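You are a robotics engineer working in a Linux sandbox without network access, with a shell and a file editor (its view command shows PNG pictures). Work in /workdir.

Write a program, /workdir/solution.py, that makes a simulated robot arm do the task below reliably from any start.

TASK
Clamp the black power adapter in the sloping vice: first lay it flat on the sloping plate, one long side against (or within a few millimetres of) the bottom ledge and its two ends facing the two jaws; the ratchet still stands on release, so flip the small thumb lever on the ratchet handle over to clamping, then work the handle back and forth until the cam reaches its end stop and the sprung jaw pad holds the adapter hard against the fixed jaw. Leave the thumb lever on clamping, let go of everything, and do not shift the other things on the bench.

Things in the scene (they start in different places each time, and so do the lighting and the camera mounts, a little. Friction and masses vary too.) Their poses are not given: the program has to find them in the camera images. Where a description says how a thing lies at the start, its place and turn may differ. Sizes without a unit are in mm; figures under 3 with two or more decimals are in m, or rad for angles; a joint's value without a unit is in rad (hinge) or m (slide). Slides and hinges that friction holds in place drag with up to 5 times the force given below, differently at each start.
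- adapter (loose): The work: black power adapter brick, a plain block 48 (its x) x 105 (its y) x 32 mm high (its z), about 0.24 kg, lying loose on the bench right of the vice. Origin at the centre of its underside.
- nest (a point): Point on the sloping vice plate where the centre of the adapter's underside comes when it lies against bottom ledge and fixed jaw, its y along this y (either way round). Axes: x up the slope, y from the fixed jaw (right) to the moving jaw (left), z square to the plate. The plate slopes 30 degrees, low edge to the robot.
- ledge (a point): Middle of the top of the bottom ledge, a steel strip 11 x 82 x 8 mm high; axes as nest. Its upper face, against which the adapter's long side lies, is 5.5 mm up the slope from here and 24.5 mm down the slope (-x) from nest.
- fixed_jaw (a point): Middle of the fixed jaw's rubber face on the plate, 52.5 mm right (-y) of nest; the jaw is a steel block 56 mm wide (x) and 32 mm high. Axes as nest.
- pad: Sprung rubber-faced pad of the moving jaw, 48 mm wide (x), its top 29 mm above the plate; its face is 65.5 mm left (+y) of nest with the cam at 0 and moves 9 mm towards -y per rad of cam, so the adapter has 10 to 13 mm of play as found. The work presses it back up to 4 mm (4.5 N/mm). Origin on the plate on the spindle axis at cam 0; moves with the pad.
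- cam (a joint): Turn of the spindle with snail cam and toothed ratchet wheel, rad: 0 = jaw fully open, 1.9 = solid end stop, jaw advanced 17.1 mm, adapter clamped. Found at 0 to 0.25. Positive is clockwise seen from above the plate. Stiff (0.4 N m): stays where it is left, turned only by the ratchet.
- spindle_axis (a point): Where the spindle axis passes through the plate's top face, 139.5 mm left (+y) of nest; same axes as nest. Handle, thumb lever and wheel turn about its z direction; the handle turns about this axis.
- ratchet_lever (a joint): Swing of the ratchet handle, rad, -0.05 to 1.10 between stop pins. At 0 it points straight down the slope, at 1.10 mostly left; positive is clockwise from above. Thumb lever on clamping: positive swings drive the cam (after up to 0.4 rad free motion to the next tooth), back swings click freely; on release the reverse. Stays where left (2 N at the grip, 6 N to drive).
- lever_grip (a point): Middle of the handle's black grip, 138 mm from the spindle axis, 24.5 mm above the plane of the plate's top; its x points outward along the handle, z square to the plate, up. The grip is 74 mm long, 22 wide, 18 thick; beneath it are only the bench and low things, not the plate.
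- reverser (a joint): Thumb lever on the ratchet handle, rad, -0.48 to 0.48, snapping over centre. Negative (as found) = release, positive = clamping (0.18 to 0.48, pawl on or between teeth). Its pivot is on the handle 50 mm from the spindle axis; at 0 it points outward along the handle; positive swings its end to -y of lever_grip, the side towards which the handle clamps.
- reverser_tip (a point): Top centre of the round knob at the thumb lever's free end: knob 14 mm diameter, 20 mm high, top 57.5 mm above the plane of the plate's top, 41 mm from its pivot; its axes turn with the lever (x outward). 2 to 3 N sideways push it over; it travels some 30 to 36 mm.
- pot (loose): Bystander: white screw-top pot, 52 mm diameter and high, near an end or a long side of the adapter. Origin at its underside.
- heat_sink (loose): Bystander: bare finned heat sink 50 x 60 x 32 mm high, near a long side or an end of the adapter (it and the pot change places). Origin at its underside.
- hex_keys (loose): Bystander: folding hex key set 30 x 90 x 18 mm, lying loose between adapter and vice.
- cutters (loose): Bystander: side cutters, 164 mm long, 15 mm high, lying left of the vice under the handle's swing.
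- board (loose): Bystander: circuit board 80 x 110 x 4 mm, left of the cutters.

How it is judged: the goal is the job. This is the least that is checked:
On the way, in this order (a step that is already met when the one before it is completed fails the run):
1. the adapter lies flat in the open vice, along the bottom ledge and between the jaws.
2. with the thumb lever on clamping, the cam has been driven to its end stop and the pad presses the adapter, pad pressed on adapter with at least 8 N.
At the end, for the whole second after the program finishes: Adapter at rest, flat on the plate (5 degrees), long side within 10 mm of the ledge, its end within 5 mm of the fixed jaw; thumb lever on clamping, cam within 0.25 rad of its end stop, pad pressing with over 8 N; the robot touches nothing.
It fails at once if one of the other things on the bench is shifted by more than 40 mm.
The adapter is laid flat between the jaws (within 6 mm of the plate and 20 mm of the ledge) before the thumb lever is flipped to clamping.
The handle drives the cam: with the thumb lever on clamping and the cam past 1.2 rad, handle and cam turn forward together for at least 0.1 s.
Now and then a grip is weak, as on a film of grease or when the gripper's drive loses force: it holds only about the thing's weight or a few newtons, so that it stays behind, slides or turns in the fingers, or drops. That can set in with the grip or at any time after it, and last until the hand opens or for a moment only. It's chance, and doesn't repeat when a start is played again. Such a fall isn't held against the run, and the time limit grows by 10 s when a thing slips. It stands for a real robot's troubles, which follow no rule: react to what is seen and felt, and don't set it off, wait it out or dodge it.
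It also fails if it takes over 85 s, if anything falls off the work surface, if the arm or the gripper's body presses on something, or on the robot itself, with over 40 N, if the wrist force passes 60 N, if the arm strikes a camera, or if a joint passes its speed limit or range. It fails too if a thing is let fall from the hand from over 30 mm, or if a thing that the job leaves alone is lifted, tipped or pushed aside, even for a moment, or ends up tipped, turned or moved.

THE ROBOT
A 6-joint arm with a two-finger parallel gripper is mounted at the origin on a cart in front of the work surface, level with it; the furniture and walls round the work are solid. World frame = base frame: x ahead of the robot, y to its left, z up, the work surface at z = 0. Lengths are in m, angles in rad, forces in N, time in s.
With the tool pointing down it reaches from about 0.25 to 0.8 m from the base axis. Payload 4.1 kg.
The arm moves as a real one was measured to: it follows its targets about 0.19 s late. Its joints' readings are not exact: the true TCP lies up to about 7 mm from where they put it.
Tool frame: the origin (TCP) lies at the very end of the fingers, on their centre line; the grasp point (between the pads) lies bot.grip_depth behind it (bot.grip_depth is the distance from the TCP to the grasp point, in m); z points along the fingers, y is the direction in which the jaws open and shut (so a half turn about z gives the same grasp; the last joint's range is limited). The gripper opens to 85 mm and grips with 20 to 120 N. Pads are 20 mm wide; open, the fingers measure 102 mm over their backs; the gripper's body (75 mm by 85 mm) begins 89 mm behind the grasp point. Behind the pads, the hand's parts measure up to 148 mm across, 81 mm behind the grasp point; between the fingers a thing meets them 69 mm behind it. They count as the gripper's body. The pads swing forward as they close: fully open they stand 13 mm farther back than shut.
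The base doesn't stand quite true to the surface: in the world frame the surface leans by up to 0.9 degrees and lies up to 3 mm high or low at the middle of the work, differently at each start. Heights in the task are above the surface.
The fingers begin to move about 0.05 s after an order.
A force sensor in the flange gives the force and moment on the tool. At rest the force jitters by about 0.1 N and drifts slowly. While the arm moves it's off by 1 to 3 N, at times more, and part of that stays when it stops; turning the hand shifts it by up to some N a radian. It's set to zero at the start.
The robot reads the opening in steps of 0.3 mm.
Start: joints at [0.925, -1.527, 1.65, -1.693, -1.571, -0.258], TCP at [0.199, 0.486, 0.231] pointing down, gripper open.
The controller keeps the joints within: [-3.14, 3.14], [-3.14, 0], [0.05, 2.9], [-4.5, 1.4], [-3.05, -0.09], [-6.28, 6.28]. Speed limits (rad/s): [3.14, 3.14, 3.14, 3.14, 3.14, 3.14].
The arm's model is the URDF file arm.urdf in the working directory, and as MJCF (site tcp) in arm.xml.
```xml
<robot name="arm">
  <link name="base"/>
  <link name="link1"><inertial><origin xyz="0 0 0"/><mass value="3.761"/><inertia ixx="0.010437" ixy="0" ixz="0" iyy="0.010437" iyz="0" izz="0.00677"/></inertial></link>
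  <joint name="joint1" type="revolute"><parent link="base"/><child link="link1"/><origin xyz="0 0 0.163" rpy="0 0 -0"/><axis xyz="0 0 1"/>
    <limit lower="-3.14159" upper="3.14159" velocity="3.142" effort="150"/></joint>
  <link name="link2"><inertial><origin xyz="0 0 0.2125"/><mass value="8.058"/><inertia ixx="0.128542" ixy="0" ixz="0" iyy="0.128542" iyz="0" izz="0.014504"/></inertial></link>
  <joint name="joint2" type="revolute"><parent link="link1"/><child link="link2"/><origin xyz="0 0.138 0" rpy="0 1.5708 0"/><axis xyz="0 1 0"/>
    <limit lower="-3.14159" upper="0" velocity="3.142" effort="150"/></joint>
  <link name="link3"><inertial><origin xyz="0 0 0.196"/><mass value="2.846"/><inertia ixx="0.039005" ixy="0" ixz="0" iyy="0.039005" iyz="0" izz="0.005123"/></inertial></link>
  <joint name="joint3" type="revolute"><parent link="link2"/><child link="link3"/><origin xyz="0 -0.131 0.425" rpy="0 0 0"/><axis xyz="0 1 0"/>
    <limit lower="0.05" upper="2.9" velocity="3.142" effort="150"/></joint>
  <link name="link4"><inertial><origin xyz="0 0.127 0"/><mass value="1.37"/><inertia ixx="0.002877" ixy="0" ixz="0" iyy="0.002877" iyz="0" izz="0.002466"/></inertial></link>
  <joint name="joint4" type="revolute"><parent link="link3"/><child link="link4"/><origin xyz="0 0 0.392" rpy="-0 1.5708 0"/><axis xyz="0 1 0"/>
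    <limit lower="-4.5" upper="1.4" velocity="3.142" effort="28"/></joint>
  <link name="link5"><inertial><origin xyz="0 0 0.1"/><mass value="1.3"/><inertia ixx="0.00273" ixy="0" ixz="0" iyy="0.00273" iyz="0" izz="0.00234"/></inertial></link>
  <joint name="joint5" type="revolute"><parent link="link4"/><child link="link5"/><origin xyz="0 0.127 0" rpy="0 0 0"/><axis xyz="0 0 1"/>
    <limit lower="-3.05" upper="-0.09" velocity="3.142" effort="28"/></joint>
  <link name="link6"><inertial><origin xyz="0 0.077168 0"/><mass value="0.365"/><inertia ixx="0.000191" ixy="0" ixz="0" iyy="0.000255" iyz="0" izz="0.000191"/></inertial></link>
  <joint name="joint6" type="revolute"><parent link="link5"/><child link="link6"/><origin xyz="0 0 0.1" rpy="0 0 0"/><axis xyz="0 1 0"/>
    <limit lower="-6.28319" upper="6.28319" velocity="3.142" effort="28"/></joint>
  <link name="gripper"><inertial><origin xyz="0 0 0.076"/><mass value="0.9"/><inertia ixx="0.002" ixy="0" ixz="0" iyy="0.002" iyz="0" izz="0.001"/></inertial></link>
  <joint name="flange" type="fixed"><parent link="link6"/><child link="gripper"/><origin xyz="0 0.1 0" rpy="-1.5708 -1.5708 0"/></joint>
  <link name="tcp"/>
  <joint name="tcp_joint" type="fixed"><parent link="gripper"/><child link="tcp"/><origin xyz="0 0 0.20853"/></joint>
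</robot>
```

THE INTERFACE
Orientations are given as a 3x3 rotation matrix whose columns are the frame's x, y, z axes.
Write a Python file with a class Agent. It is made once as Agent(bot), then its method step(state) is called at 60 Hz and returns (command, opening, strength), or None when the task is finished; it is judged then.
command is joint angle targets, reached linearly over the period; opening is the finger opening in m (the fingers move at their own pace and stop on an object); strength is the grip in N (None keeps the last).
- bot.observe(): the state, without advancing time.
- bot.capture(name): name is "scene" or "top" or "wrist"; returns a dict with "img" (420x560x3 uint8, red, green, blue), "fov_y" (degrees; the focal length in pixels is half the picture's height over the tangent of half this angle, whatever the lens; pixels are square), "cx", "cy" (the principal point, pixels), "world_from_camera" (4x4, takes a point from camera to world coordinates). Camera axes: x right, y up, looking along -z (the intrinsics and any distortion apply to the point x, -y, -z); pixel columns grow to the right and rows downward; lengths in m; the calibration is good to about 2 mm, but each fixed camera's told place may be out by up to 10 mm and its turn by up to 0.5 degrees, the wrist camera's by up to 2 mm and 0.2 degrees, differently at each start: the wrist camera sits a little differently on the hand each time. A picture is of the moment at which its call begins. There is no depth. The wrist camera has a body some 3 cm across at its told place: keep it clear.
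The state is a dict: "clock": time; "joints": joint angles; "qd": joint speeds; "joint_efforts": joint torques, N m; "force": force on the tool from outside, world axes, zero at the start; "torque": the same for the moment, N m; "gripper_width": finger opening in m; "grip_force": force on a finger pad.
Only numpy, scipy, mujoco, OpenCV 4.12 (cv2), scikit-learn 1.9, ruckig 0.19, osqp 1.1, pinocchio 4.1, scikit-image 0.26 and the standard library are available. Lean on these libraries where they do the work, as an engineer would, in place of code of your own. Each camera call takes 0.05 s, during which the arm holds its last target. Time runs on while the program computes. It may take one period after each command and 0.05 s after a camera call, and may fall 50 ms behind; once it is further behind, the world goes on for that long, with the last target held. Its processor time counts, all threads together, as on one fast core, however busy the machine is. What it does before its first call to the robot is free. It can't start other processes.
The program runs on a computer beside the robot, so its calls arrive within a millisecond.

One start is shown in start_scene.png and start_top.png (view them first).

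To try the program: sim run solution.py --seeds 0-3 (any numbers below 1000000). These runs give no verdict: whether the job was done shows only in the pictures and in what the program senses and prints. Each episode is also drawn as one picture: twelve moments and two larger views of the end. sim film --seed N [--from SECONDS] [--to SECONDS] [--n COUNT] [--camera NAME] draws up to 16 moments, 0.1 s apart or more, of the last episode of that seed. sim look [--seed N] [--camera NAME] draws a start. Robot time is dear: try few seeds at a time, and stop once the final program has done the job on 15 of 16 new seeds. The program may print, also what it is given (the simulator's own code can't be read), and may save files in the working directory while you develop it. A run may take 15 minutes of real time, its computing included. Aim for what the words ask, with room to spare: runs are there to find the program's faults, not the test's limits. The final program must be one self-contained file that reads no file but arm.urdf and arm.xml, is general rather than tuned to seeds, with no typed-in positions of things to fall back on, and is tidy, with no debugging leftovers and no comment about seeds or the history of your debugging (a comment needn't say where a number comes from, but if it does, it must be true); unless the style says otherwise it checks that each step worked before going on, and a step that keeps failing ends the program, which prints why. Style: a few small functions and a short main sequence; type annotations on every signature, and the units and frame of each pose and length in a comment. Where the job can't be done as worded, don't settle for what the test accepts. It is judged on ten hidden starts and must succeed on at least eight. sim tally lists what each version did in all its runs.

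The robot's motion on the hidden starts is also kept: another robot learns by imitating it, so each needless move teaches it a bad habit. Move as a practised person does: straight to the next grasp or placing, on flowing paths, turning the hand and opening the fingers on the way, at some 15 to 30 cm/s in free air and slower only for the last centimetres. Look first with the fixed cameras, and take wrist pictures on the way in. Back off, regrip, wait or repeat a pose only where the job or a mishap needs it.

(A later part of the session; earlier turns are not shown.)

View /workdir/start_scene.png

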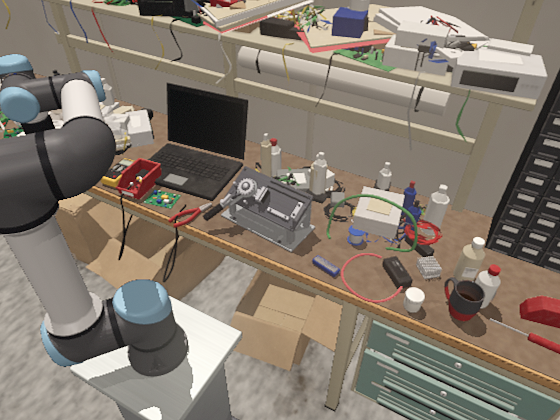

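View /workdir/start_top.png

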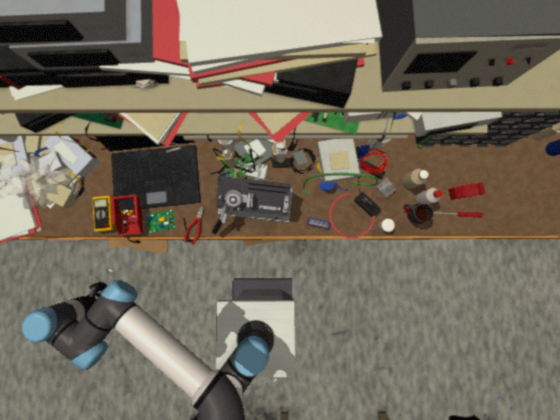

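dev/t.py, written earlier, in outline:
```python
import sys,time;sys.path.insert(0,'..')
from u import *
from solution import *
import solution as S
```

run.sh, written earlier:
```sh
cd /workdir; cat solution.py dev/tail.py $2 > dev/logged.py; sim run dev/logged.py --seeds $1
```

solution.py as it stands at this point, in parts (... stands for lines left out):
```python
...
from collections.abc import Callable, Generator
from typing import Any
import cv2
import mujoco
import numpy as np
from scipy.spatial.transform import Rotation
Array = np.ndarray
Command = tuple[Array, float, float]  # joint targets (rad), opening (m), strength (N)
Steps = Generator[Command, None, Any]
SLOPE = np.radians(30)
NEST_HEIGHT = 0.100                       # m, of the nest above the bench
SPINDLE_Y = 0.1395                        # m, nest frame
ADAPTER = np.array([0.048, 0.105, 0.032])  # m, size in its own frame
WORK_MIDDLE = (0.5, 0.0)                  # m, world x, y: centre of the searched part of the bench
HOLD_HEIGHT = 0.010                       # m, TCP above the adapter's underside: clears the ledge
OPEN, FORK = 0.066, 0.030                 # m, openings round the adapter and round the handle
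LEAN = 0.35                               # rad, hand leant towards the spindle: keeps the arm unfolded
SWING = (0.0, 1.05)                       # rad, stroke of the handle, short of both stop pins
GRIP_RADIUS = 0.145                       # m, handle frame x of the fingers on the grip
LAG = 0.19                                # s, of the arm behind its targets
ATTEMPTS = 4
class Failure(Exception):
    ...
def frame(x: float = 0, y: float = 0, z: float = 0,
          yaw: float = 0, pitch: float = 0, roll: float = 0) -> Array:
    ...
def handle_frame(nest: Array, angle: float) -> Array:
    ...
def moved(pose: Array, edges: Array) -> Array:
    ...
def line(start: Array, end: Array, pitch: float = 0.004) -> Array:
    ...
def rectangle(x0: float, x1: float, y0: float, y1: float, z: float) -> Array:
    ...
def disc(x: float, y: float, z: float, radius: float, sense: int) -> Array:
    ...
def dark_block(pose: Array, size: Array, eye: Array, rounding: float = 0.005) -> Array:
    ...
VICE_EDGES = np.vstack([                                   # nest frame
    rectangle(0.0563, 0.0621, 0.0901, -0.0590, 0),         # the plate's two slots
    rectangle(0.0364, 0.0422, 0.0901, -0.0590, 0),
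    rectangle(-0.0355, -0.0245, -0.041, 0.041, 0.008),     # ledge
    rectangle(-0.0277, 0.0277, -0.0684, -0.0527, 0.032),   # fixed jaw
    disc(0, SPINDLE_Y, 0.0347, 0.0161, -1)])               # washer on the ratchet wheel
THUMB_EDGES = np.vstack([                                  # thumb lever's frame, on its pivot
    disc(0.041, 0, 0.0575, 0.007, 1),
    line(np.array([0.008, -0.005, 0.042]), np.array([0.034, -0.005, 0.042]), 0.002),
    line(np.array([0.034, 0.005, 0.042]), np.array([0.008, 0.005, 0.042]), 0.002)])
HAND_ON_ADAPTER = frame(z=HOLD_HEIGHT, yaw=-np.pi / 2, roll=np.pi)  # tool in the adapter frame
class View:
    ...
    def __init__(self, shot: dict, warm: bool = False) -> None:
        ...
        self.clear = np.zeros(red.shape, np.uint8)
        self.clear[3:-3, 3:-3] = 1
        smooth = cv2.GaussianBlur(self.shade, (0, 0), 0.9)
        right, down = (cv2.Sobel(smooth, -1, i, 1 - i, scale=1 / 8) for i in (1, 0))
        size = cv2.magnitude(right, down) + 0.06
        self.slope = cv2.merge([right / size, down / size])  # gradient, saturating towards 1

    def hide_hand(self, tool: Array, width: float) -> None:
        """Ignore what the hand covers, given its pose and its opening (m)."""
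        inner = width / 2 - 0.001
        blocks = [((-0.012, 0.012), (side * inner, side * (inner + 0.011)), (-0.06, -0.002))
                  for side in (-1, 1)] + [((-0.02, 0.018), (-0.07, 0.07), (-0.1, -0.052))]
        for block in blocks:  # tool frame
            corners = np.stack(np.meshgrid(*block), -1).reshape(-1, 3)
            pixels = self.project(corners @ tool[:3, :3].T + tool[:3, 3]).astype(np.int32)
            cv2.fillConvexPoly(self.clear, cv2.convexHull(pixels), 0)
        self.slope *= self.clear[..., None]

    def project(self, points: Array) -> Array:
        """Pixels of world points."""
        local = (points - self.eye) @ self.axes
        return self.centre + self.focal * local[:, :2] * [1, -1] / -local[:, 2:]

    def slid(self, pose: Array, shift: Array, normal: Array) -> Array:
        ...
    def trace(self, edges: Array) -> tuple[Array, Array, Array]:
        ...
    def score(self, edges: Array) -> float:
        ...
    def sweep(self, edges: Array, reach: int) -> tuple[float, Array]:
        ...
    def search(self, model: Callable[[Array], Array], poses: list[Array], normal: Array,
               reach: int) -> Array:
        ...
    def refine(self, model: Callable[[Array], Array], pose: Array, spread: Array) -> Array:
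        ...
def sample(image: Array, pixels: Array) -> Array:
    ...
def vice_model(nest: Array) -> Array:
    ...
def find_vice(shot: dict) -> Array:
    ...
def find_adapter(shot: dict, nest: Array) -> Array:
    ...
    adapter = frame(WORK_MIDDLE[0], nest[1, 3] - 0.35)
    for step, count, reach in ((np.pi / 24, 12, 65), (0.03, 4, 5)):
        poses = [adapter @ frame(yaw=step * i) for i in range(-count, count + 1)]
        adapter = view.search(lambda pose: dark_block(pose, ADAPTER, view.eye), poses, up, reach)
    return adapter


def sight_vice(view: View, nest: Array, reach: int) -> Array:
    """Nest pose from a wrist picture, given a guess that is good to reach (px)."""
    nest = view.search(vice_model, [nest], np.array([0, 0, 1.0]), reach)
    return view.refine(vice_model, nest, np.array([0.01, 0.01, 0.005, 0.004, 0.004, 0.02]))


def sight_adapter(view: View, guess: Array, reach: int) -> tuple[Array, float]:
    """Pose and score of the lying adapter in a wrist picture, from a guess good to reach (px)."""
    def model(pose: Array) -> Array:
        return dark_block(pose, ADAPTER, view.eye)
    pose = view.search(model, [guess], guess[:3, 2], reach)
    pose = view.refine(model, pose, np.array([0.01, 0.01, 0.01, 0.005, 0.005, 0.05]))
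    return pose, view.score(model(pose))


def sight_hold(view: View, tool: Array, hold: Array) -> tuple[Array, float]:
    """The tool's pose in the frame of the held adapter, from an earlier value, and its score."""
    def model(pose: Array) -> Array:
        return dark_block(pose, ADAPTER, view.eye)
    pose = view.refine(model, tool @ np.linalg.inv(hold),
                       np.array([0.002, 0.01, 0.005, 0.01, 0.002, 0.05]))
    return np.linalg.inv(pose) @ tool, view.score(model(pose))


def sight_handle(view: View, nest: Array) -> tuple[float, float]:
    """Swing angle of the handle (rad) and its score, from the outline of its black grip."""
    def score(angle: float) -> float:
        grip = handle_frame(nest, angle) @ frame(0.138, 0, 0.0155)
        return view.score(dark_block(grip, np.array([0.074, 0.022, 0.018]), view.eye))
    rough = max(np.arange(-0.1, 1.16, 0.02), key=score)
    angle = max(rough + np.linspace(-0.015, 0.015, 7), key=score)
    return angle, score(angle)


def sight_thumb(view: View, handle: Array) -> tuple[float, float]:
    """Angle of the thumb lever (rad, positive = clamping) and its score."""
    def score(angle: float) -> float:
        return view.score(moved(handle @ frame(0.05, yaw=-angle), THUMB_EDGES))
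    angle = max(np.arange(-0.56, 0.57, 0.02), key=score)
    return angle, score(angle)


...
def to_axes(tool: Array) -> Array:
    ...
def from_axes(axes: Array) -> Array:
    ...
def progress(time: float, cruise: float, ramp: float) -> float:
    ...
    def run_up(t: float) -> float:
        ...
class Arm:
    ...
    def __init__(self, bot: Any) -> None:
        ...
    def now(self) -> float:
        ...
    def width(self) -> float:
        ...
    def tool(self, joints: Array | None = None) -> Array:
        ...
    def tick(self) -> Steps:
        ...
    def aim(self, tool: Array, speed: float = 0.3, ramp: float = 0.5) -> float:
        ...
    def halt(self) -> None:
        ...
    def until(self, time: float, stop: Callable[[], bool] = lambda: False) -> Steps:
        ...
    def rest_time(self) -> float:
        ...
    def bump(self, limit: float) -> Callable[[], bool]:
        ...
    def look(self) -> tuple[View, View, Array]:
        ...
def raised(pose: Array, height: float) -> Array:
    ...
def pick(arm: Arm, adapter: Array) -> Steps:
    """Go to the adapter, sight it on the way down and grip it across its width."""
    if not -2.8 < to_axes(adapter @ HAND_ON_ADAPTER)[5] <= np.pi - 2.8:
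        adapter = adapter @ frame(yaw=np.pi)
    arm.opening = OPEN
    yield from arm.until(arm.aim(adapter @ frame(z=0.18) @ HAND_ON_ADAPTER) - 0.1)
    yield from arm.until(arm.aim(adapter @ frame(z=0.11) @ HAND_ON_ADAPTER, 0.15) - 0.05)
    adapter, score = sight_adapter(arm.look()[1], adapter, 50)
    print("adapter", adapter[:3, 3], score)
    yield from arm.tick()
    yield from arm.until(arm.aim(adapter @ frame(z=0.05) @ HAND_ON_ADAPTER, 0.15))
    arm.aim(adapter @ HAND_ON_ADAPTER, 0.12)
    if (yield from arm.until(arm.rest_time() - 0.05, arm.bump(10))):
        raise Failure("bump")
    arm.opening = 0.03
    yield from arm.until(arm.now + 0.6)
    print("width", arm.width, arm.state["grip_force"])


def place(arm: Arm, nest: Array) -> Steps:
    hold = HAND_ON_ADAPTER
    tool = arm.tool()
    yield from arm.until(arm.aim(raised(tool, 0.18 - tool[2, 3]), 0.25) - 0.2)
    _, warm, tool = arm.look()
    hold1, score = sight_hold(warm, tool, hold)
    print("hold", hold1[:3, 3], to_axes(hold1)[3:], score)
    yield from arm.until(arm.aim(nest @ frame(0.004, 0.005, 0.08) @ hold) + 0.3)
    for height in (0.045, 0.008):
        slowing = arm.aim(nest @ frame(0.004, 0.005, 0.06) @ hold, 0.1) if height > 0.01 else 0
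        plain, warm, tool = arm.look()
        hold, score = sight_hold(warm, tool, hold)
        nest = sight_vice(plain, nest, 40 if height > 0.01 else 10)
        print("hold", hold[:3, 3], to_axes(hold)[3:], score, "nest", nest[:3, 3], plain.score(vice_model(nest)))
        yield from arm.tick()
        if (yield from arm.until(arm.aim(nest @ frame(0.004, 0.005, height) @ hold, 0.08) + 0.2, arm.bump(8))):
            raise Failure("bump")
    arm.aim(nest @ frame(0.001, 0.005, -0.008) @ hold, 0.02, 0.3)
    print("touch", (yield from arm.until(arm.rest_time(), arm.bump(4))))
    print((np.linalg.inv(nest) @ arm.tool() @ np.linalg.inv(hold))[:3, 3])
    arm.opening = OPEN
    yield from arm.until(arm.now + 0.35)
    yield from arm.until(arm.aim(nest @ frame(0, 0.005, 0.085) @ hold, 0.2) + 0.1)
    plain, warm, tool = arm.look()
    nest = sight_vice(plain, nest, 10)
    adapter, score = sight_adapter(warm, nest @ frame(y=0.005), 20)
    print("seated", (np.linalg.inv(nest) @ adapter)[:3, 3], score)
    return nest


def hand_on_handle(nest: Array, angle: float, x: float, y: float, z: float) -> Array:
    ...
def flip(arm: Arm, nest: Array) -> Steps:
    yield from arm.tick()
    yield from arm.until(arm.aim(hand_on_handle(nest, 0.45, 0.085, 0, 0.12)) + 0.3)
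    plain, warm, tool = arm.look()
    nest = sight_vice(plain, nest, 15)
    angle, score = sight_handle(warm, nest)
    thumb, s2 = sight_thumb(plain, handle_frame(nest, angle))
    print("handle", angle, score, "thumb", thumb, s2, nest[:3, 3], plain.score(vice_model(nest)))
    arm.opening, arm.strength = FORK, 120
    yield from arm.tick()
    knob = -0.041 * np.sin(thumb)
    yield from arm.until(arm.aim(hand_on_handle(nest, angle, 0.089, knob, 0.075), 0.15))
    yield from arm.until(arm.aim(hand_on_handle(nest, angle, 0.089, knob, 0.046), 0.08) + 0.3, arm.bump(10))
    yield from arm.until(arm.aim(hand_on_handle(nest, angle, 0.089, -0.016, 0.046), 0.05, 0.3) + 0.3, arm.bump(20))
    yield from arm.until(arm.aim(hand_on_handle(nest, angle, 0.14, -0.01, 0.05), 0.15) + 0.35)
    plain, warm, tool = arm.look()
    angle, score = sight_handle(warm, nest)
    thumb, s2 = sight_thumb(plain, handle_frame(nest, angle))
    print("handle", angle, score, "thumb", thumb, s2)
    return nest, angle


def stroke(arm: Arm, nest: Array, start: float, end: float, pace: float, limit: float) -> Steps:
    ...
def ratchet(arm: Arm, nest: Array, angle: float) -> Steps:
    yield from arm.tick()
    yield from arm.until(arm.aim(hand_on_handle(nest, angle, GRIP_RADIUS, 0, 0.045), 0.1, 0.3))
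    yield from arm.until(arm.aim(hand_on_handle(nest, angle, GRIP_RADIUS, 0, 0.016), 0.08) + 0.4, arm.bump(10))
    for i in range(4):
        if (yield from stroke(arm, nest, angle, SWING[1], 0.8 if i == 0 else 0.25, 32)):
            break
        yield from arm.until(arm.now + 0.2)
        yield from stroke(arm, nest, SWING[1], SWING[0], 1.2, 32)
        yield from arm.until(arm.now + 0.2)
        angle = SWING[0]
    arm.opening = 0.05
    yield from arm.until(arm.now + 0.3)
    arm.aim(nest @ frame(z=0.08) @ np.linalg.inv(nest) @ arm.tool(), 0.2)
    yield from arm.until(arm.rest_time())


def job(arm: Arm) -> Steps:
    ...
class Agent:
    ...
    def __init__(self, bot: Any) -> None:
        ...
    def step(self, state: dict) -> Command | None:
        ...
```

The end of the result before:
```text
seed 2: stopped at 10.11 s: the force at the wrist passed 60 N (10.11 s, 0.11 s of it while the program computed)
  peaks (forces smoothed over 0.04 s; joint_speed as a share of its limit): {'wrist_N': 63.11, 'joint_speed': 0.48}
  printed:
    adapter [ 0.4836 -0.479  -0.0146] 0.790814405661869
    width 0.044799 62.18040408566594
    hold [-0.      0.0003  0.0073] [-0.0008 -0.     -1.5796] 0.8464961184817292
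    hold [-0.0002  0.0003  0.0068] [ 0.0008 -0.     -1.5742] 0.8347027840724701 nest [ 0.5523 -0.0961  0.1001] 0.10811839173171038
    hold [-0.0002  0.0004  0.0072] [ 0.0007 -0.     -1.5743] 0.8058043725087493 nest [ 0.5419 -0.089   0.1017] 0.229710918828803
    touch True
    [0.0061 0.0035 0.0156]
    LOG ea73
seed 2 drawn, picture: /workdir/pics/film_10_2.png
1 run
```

```bash
cd /workdir/dev; cat > show.py <<'E'
from t import *
def overlay(L,sel=None):
  ims=[]
  for n,c,st,ev in L['shots']:
    if n!='wrist':continue
    v=View(c);v.hide_hand(fk(st['joints']),st['gripper_width']);E=[np.zeros((0,6))]
    for f,a,r in ev:
        if f=='sight_vice':E.append(vice_model(r[0] if isinstance(r,tuple) else r))
        if f=='sight_adapter':E.append(dark_block(r[0],ADAPTER,v.eye))
        if f=='sight_hold':E.append(dark_block(a[0]@np.linalg.inv(r[0]),ADAPTER,v.eye))
        if f=='sight_handle':E.append(dark_block(handle_frame(a[0],r[0])@frame(.138,0,.0155),np.array([.074,.022,.018]),v.eye))
        if f=='sight_thumb':E.append(moved(a[0]@frame(.05,yaw=-r[0]),THUMB_EDGES))
    E=np.vstack(E);im=draw(c['img'],v,E) if len(E) else c['img'].copy();cv2.putText(im,'%.2f'%st['clock'],(5,410),0,.7,(255,255,0),2);ims.append(im)
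  return ims
def sheet(ims,name='a.png'):
  while len(ims)%3:ims.append(ims[0]*0)
  save(name,np.vstack([np.hstack(ims[i:i+3]) for i in range(0,len(ims),3)]))
if __name__=='__main__':
  L=pickle.load(open(f'log_{sys.argv[1]}.pkl','rb'));sheet(overlay(L))
  if len(sys.argv)>2:
    a,b,k=float(sys.argv[2]),float(sys.argv[3]),int(sys.argv[4])
    for st,r,n in [x for x in L['log'] if a<=x[0]['clock']<=b and x[1]][::k]:
        T=fk(st['joints']);print('%.2f'%st['clock'],(T[:3,3]*1000).round(1),((fk(r[0])[:3,3]-T[:3,3])*1000).round(1),'Ft',(T[:3,:3].T@st['force']).round(1),'w %.1f %.0f'%(st['gripper_width']*1000,st['grip_force']),n[1:3])
E
python show.py ea73 8.9 11 3
```

View /workdir/dev/a.png

```text
8.91 [487.6 -74.7 169.7] [ 15.7  -4.  -11.3] Ft [-0.7  6.2  0.9] w 44.8 62 ['place:451', 'until:386']
8.96 [491.2 -75.5 166.9] [ 16.3  -4.4 -10.8] Ft [-0.8  6.7  1.1] w 44.8 62 ['place:451', 'until:386']
9.01 [495.1 -76.6 164. ] [16.4 -4.6 -9.9] Ft [-0.7  6.6  0.6] w 44.8 62 ['place:451', 'until:386']
9.06 [499.2 -77.7 161.3] [16.2 -4.7 -8.8] Ft [-0.5  5.6  1. ] w 44.8 62 ['place:451', 'until:386']
9.11 [503.2 -78.8 158.7] [15.7 -4.7 -7.6] Ft [-0.6  6.2  1.3] w 44.8 62 ['place:451', 'until:386']
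9.16 [507.2 -80.  156.5] [14.8 -4.6 -6.5] Ft [-0.   5.9  2. ] w 44.8 62 ['place:451', 'until:386']
9.21 [511.  -81.2 154.5] [13.7 -4.3 -5.5] Ft [-0.7  6.   2.3] w 44.8 62 ['place:451', 'until:386']
9.31 [517.8 -83.3 151.4] [10.8 -3.4 -3.8] Ft [-0.7  5.4  1.7] w 44.8 62 ['place:451', 'until:386']
9.36 [520.4 -84.1 150.3] [ 9.3 -3.  -3.2] Ft [-1.1  5.4  0.8] w 44.8 62 ['place:451', 'until:386']
9.41 [522.9 -84.9 149.3] [ 7.5 -2.3 -2.8] Ft [-0.9  5.8  1.1] w 44.8 62 ['place:451', 'until:386']
9.46 [525.2 -85.6 148.4] [ 5.8 -1.6 -2.7] Ft [-1.8  5.5  0.4] w 44.8 62 ['place:451', 'until:386']
9.51 [526.9 -86.  147.6] [ 4.4 -1.1 -3.2] Ft [-2.5  6.6  0.1] w 44.8 62 ['place:451', 'until:386']
9.56 [528.3 -86.2 146.7] [ 3.5 -0.6 -4.2] Ft [-3.2  6.4 -0.6] w 44.8 62 ['place:451', 'until:386']
9.61 [529.4 -86.4 145.9] [ 3.1 -0.  -5.7] Ft [-3.5  6.1 -0.8] w 44.8 62 ['place:451', 'until:386']
9.66 [530.2 -86.5 144.8] [ 2.9  0.5 -7.5] Ft [-2.9  5.  -0.6] w 44.8 62 ['place:451', 'until:386']
9.71 [531.  -86.4 143.2] [ 3.1  0.9 -9.3] Ft [-1.8  5.   0.2] w 44.8 62 ['place:451', 'until:386']
9.76 [531.7 -86.3 141.2] [  3.3   1.4 -10.9] Ft [-0.3  5.9  0.9] w 44.8 62 ['place:451', 'until:386']
9.81 [532.4 -86.1 138.8] [  3.4   1.6 -11.8] Ft [-0.5  5.9  1.3] w 44.8 62 ['place:451', 'until:386']
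9.86 [533.2 -85.7 135.9] [  3.4   1.7 -12. ] Ft [-0.7  5.5  1.5] w 44.8 62 ['place:451', 'until:386']
9.91 [534.  -85.3 132.8] [  3.2   1.7 -11.4] Ft [0.  5.7 1.5] w 44.8 62 ['place:454', 'until:386']
9.96 [534.8 -84.9 129.7] [  3.    1.5 -10.3] Ft [-0.1  5.7  1.4] w 44.8 62 ['place:454', 'until:386']
10.01 [535.6 -84.5 126.8] [ 2.6  1.2 -8.9] Ft [-0.9  5.8  0.7] w 44.8 62 ['place:454', 'until:386']
10.06 [536.3 -84.2 124.4] [-0.  0.  0.] Ft [ -3.4  21.5 -70.3] w 44.8 69 ['place:457', 'until:386']
```

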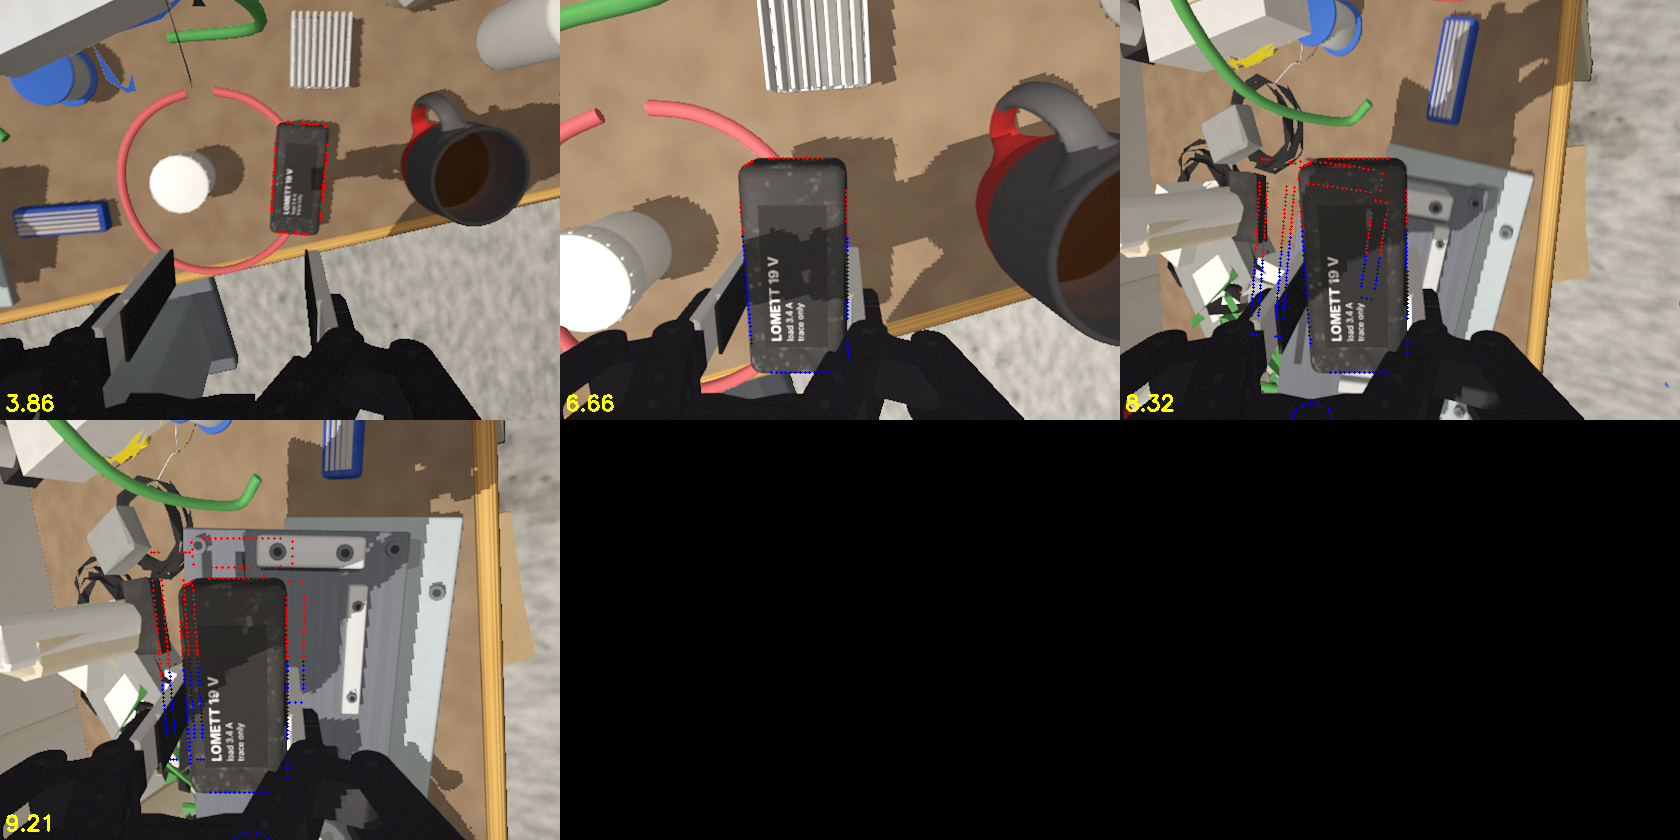

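```bash
cd /workdir; python - <<'E'
s=open('solution.py').read()
a=s.index("    def hide_hand");b=s.index("    def project")
s=s[:a]+'''    def hide(self, pose: Array, *spans: tuple[float, float]) -> None:
        """Ignore what a box covers; its x, y and z spans (m) are in the frame of the pose."""
        corners = np.stack(np.meshgrid(*spans), -1).reshape(-1, 3) @ pose[:3, :3].T + pose[:3, 3]
        hull = cv2.convexHull(self.project(corners).astype(np.int32))
        for image in (self.clear, self.slope):
            cv2.fillConvexPoly(image, hull, 0)

    def hide_hand(self, tool: Array, width: float) -> None:
        """Ignore what the hand covers, given its pose and its opening (m)."""
        for side in (-1, 1):
            self.hide(tool, (-0.012, 0.012), (side * width / 2, side * (width / 2 + 0.01)), (-0.05, 0))
        self.hide(tool, (-0.02, 0.018), (-0.07, 0.07), (-0.1, -0.052))

    def hide_adapter(self, adapter: Array) -> None:
        """Ignore what the adapter covers at a pose."""
        x, y, z = ADAPTER + 0.002
        self.hide(adapter, (-x / 2, x / 2), (-y / 2, y / 2), (0, z))

'''+s[b:]
a=s.index("    yield from arm.until(arm.aim(nest @ frame(0.004, 0.005, 0.08)");b=s.index('    print("touch"')
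s=s[:a]+'''    yield from arm.until(arm.aim(nest @ frame(0.004, 0.005, 0.085) @ hold) + 0.1)
    yield from arm.until(arm.aim(nest @ frame(0.004, 0.005, 0.055) @ hold, 0.06) - 0.05)
    for height in (0.04, 0.006):
        plain, warm, tool = arm.look()
        hold, score = sight_hold(warm, tool, hold)
        plain.hide_adapter(tool @ np.linalg.inv(hold))
        nest = sight_vice(plain, nest, 40 if height > 0.01 else 10)
        print("hold", hold[:3, 3], to_axes(hold)[3:], score, "nest", nest[:3, 3], plain.score(vice_model(nest)))
        if plain.score(vice_model(nest)) < 0.4:
            raise Failure("no vice")
        yield from arm.tick()
        if (yield from arm.until(arm.aim(nest @ frame(0.004, 0.005, height) @ hold, 0.06) + 0.4, arm.bump(8))):
            raise Failure("bump")
    arm.aim(nest @ frame(0.001, 0.005, -0.008) @ hold, 0.01, 0.3)
'''+s[b:]
s=s.replace("FORK, 120","FORK, 20").replace("0.8 if i == 0 else 0.25, 32","0.8 if i < 2 else 0.12, 32")
open('solution.py','w').write(s)
E
bash dev/run.sh 2
```

```text
seed 2: ran (41.32 s, 0.15 s of it while the program computed)
  peaks (forces smoothed over 0.04 s; joint_speed as a share of its limit): {'wrist_N': 25.57, 'joint_speed': 0.48}
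  printed:
    adapter [ 0.4835 -0.479  -0.0149] 0.7905517179678786
    width 0.045126 62.239980921149254
    hold [-0.      0.0003  0.0068] [-0.0009 -0.     -1.5799] 0.8394578423066147
    hold [-0.0003  0.0004  0.0066] [ 0.0001 -0.     -1.5709] 0.806777994556404 nest [ 0.502  -0.084   0.0998] 0.6947312302008426
    hold [-0.0003  0.0005  0.0063] [ 0.0003 -0.     -1.57  ] 0.797045186421587 nest [ 0.502  -0.0845  0.0997] 0.6538633269243632
    touch True
    [ 0.0022  0.0051 -0.0007]
    seated [-0.0006  0.0029 -0.0023] 0.6701814336454832
    handle 0.6350000000000001 0.24549221052990872 thumb -0.21999999999999975 0.3173982881908905 [ 0.5011 -0.0834  0.0989] 0.44750032964642605
    handle 0.6400000000000001 0.6110410731914414 thumb 0.1800000000000006 0.5335372975541968
    LOG ea73
seed 2 drawn, picture: /workdir/pics/film_11_2.png
1 run
```

```bash
cd /workdir/dev; cat > rat.py <<'E'
from t import *
L=pickle.load(open(f'log_{sys.argv[1]}.pkl','rb'))
nest=[r for s in L['shots'] for f,a,r in s[3] if f=='sight_vice'][-1]
if isinstance(nest,tuple):nest=nest[0]
a,b,k=float(sys.argv[2]),float(sys.argv[3]),int(sys.argv[4])
rows=[]
for st,r,n in L['log']:
    if not r: continue
    T=np.linalg.inv(nest@frame(y=SPINDLE_Y))@fk(st['joints']);ang=(np.pi-np.arctan2(T[1,3],T[0,3])+1)%6.2832-1;F=handle_frame(nest,ang)[:3,:3].T@st['force']
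    rows.append([st['clock'],ang,*F,st['gripper_width']*1000,st['grip_force']])
    if a<=st['clock']<=b and len(rows)%k==0:print(np.round(rows[-1],3),n[1:3])
R=np.array(rows);R=R[R[:,0]>float(sys.argv[5])];im=np.full((900,1700,3),255,np.uint8)
for y in range(-40,50,10):cv2.line(im,(0,450-y*10),(1700,450-y*10),(200,200,200));cv2.putText(im,str(y),(0,450-y*10),0,.5,(0,0,0))
X=lambda t:(t-R[0,0])/(R[-1,0]-R[0,0])*1690
for t in range(int(R[0,0])+1,int(R[-1,0])+1):cv2.line(im,(int(X(t)),0),(int(X(t)),900),(220,220,220));cv2.putText(im,str(t),(int(X(t)),890),0,.5,(0,0,0))
for v,c in((R[:,1]*40,(0,0,0)),(R[:,2],(0,180,0)),(R[:,3],(255,0,0)),(R[:,4],(0,0,255)),(-R[:,5],(200,150,0)),(-R[:,6],(200,0,200))):cv2.polylines(im,[np.c_[X(R[:,0]),450-v*10].astype(np.int32)],False,c,1)
save('b.png',im)
E
python show.py ea73 11 12.6 3; python rat.py ea73 0 0 1 13
```

View /workdir/dev/a.png

View /workdir/dev/b.png

View /workdir/pics/film_11_2.png

```text
11.00 [500.5 -78.7 109.6] [ 0.8 -0.2 -1.5] Ft [-0.4  5.5  1.4] w 44.8 62 ['place:464', 'until:393']
11.05 [500.6 -78.7 109.2] [ 0.8 -0.2 -1.5] Ft [-0.5  5.5  1.2] w 44.8 62 ['place:464', 'until:393']
11.10 [500.8 -78.8 108.7] [ 0.8 -0.2 -1.5] Ft [-0.6  5.7  1.1] w 44.8 62 ['place:464', 'until:393']
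11.15 [500.9 -78.8 108.2] [ 0.8 -0.2 -1.5] Ft [-0.7  5.8  1.4] w 44.8 62 ['place:464', 'until:393']
11.20 [501.1 -78.8 107.8] [ 0.8 -0.2 -1.5] Ft [-0.8  5.4  0.9] w 44.8 62 ['place:464', 'until:393']
11.25 [501.2 -78.8 107.3] [ 0.8 -0.2 -1.5] Ft [-0.7  6.   1. ] w 44.8 62 ['place:464', 'until:393']
11.30 [501.4 -78.8 106.8] [ 0.8 -0.2 -1.5] Ft [-0.7  5.6  0.8] w 44.8 62 ['place:464', 'until:393']
11.35 [501.5 -78.9 106.3] [ 0.8 -0.2 -1.5] Ft [-0.4  5.6  1. ] w 44.8 62 ['place:464', 'until:393']
11.40 [501.7 -78.9 105.9] [ 0.8 -0.2 -1.5] Ft [-0.5  5.5  1. ] w 44.8 62 ['place:464', 'until:393']
11.45 [501.9 -78.9 105.5] [-0.1  0.   0.1] Ft [ -2.   10.5 -20. ] w 44.8 71 ['place:467', 'until:393']
11.50 [502.  -78.9 105.4] [-0.2  0.   0.2] Ft [-1.3 10.4 -6.5] w 46.4 35 ['place:467', 'until:393']
11.55 [502.  -78.9 105.2] [-0.2  0.   0.4] Ft [-0.9  4.8 -1.3] w 53.3 0 ['place:467', 'until:393']
11.60 [502.  -78.9 105.3] [-0.2  0.   0.2] Ft [-0.6  4.5 -1.6] w 60.8 0 ['place:467', 'until:393']
11.65 [501.9 -78.9 105.4] [-0.1  0.   0.2] Ft [-0.4  4.3 -1.6] w 65.7 0 ['place:467', 'until:393']
11.70 [501.9 -78.9 105.5] [-0.1  0.   0.1] Ft [-0.5  4.3 -1.3] w 66.1 0 ['place:467', 'until:393']
11.75 [501.9 -78.9 105.5] [-0.1  0.   0. ] Ft [-0.5  4.1 -1.3] w 66.1 0 ['place:467', 'until:393']
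11.80 [501.8 -78.9 105.5] [-0.  0.  0.] Ft [-0.8  4.4 -1.4] w 66.1 0 ['place:468', 'until:393']
11.85 [501.8 -78.9 105.5] [-0.1  0.   0.2] Ft [-0.6  4.  -1.4] w 66.1 0 ['place:468', 'until:393']
11.90 [501.8 -78.9 105.5] [-0.6  0.1  1. ] Ft [-0.5  4.1 -1.4] w 66.1 0 ['place:468', 'until:393']
11.95 [501.7 -78.9 105.6] [-1.5  0.2  2.6] Ft [-0.5  3.9 -1.4] w 66.1 0 ['place:468', 'until:393']
12.00 [501.5 -78.9 105.9] [-3.   0.4  5.1] Ft [-0.5  3.8 -1. ] w 66.1 0 ['place:468', 'until:393']
12.05 [501.1 -78.8 106.5] [-5.   0.7  8.5] Ft [-0.4  3.8 -0.5] w 66.1 0 ['place:468', 'until:393']
12.10 [500.2 -78.7 107.9] [-7.4  1.1 12.5] Ft [-0.7  4.3 -0.1] w 66.1 0 ['place:468', 'until:393']
12.15 [498.9 -78.5 110. ] [-10.    1.5  16.8] Ft [-1.2  4.1 -0.1] w 66.1 0 ['place:468', 'until:393']
12.20 [496.9 -78.2 113.2] [-12.6   1.9  21.1] Ft [-0.2  3.9 -0. ] w 66.1 0 ['place:468', 'until:393']
12.25 [494.4 -77.8 117.5] [-15.    2.3  25. ] Ft [-0.5  3.9  0.5] w 66.1 0 ['place:468', 'until:393']
12.30 [491.2 -77.4 122.9] [-16.7   2.6  27.7] Ft [-0.6  3.9 -0.2] w 66.1 0 ['place:468', 'until:393']
12.40 [483.7 -76.4 136. ] [-17.6   2.9  28.4] Ft [-1.   4.1 -2. ] w 66.1 0 ['flip:483', 'until:393']
12.45 [480.1 -75.9 141.9] [-17.2   3.1  27.7] Ft [-0.7  4.2  0.3] w 66.1 0 ['flip:483', 'until:393']
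12.50 [475.9 -75.3 148.8] [-15.7   3.8  24.7] Ft [ 0.4  3.8 -0.2] w 66.1 0 ['flip:483', 'until:393']
12.55 [471.8 -74.7 155.8] [-13.8   5.6  20.2] Ft [ 0.2  4.1 -0.8] w 66.1 0 ['flip:483', 'until:393']
12.60 [468.1 -73.7 162. ] [-12.1   8.5  15.4] Ft [ 0.3  4.7 -1.2] w 66.1 0 ['flip:483', 'until:393']
[ 0.     0.948  0.     0.     0.    85.347  0.   ] ['tick:375']
```

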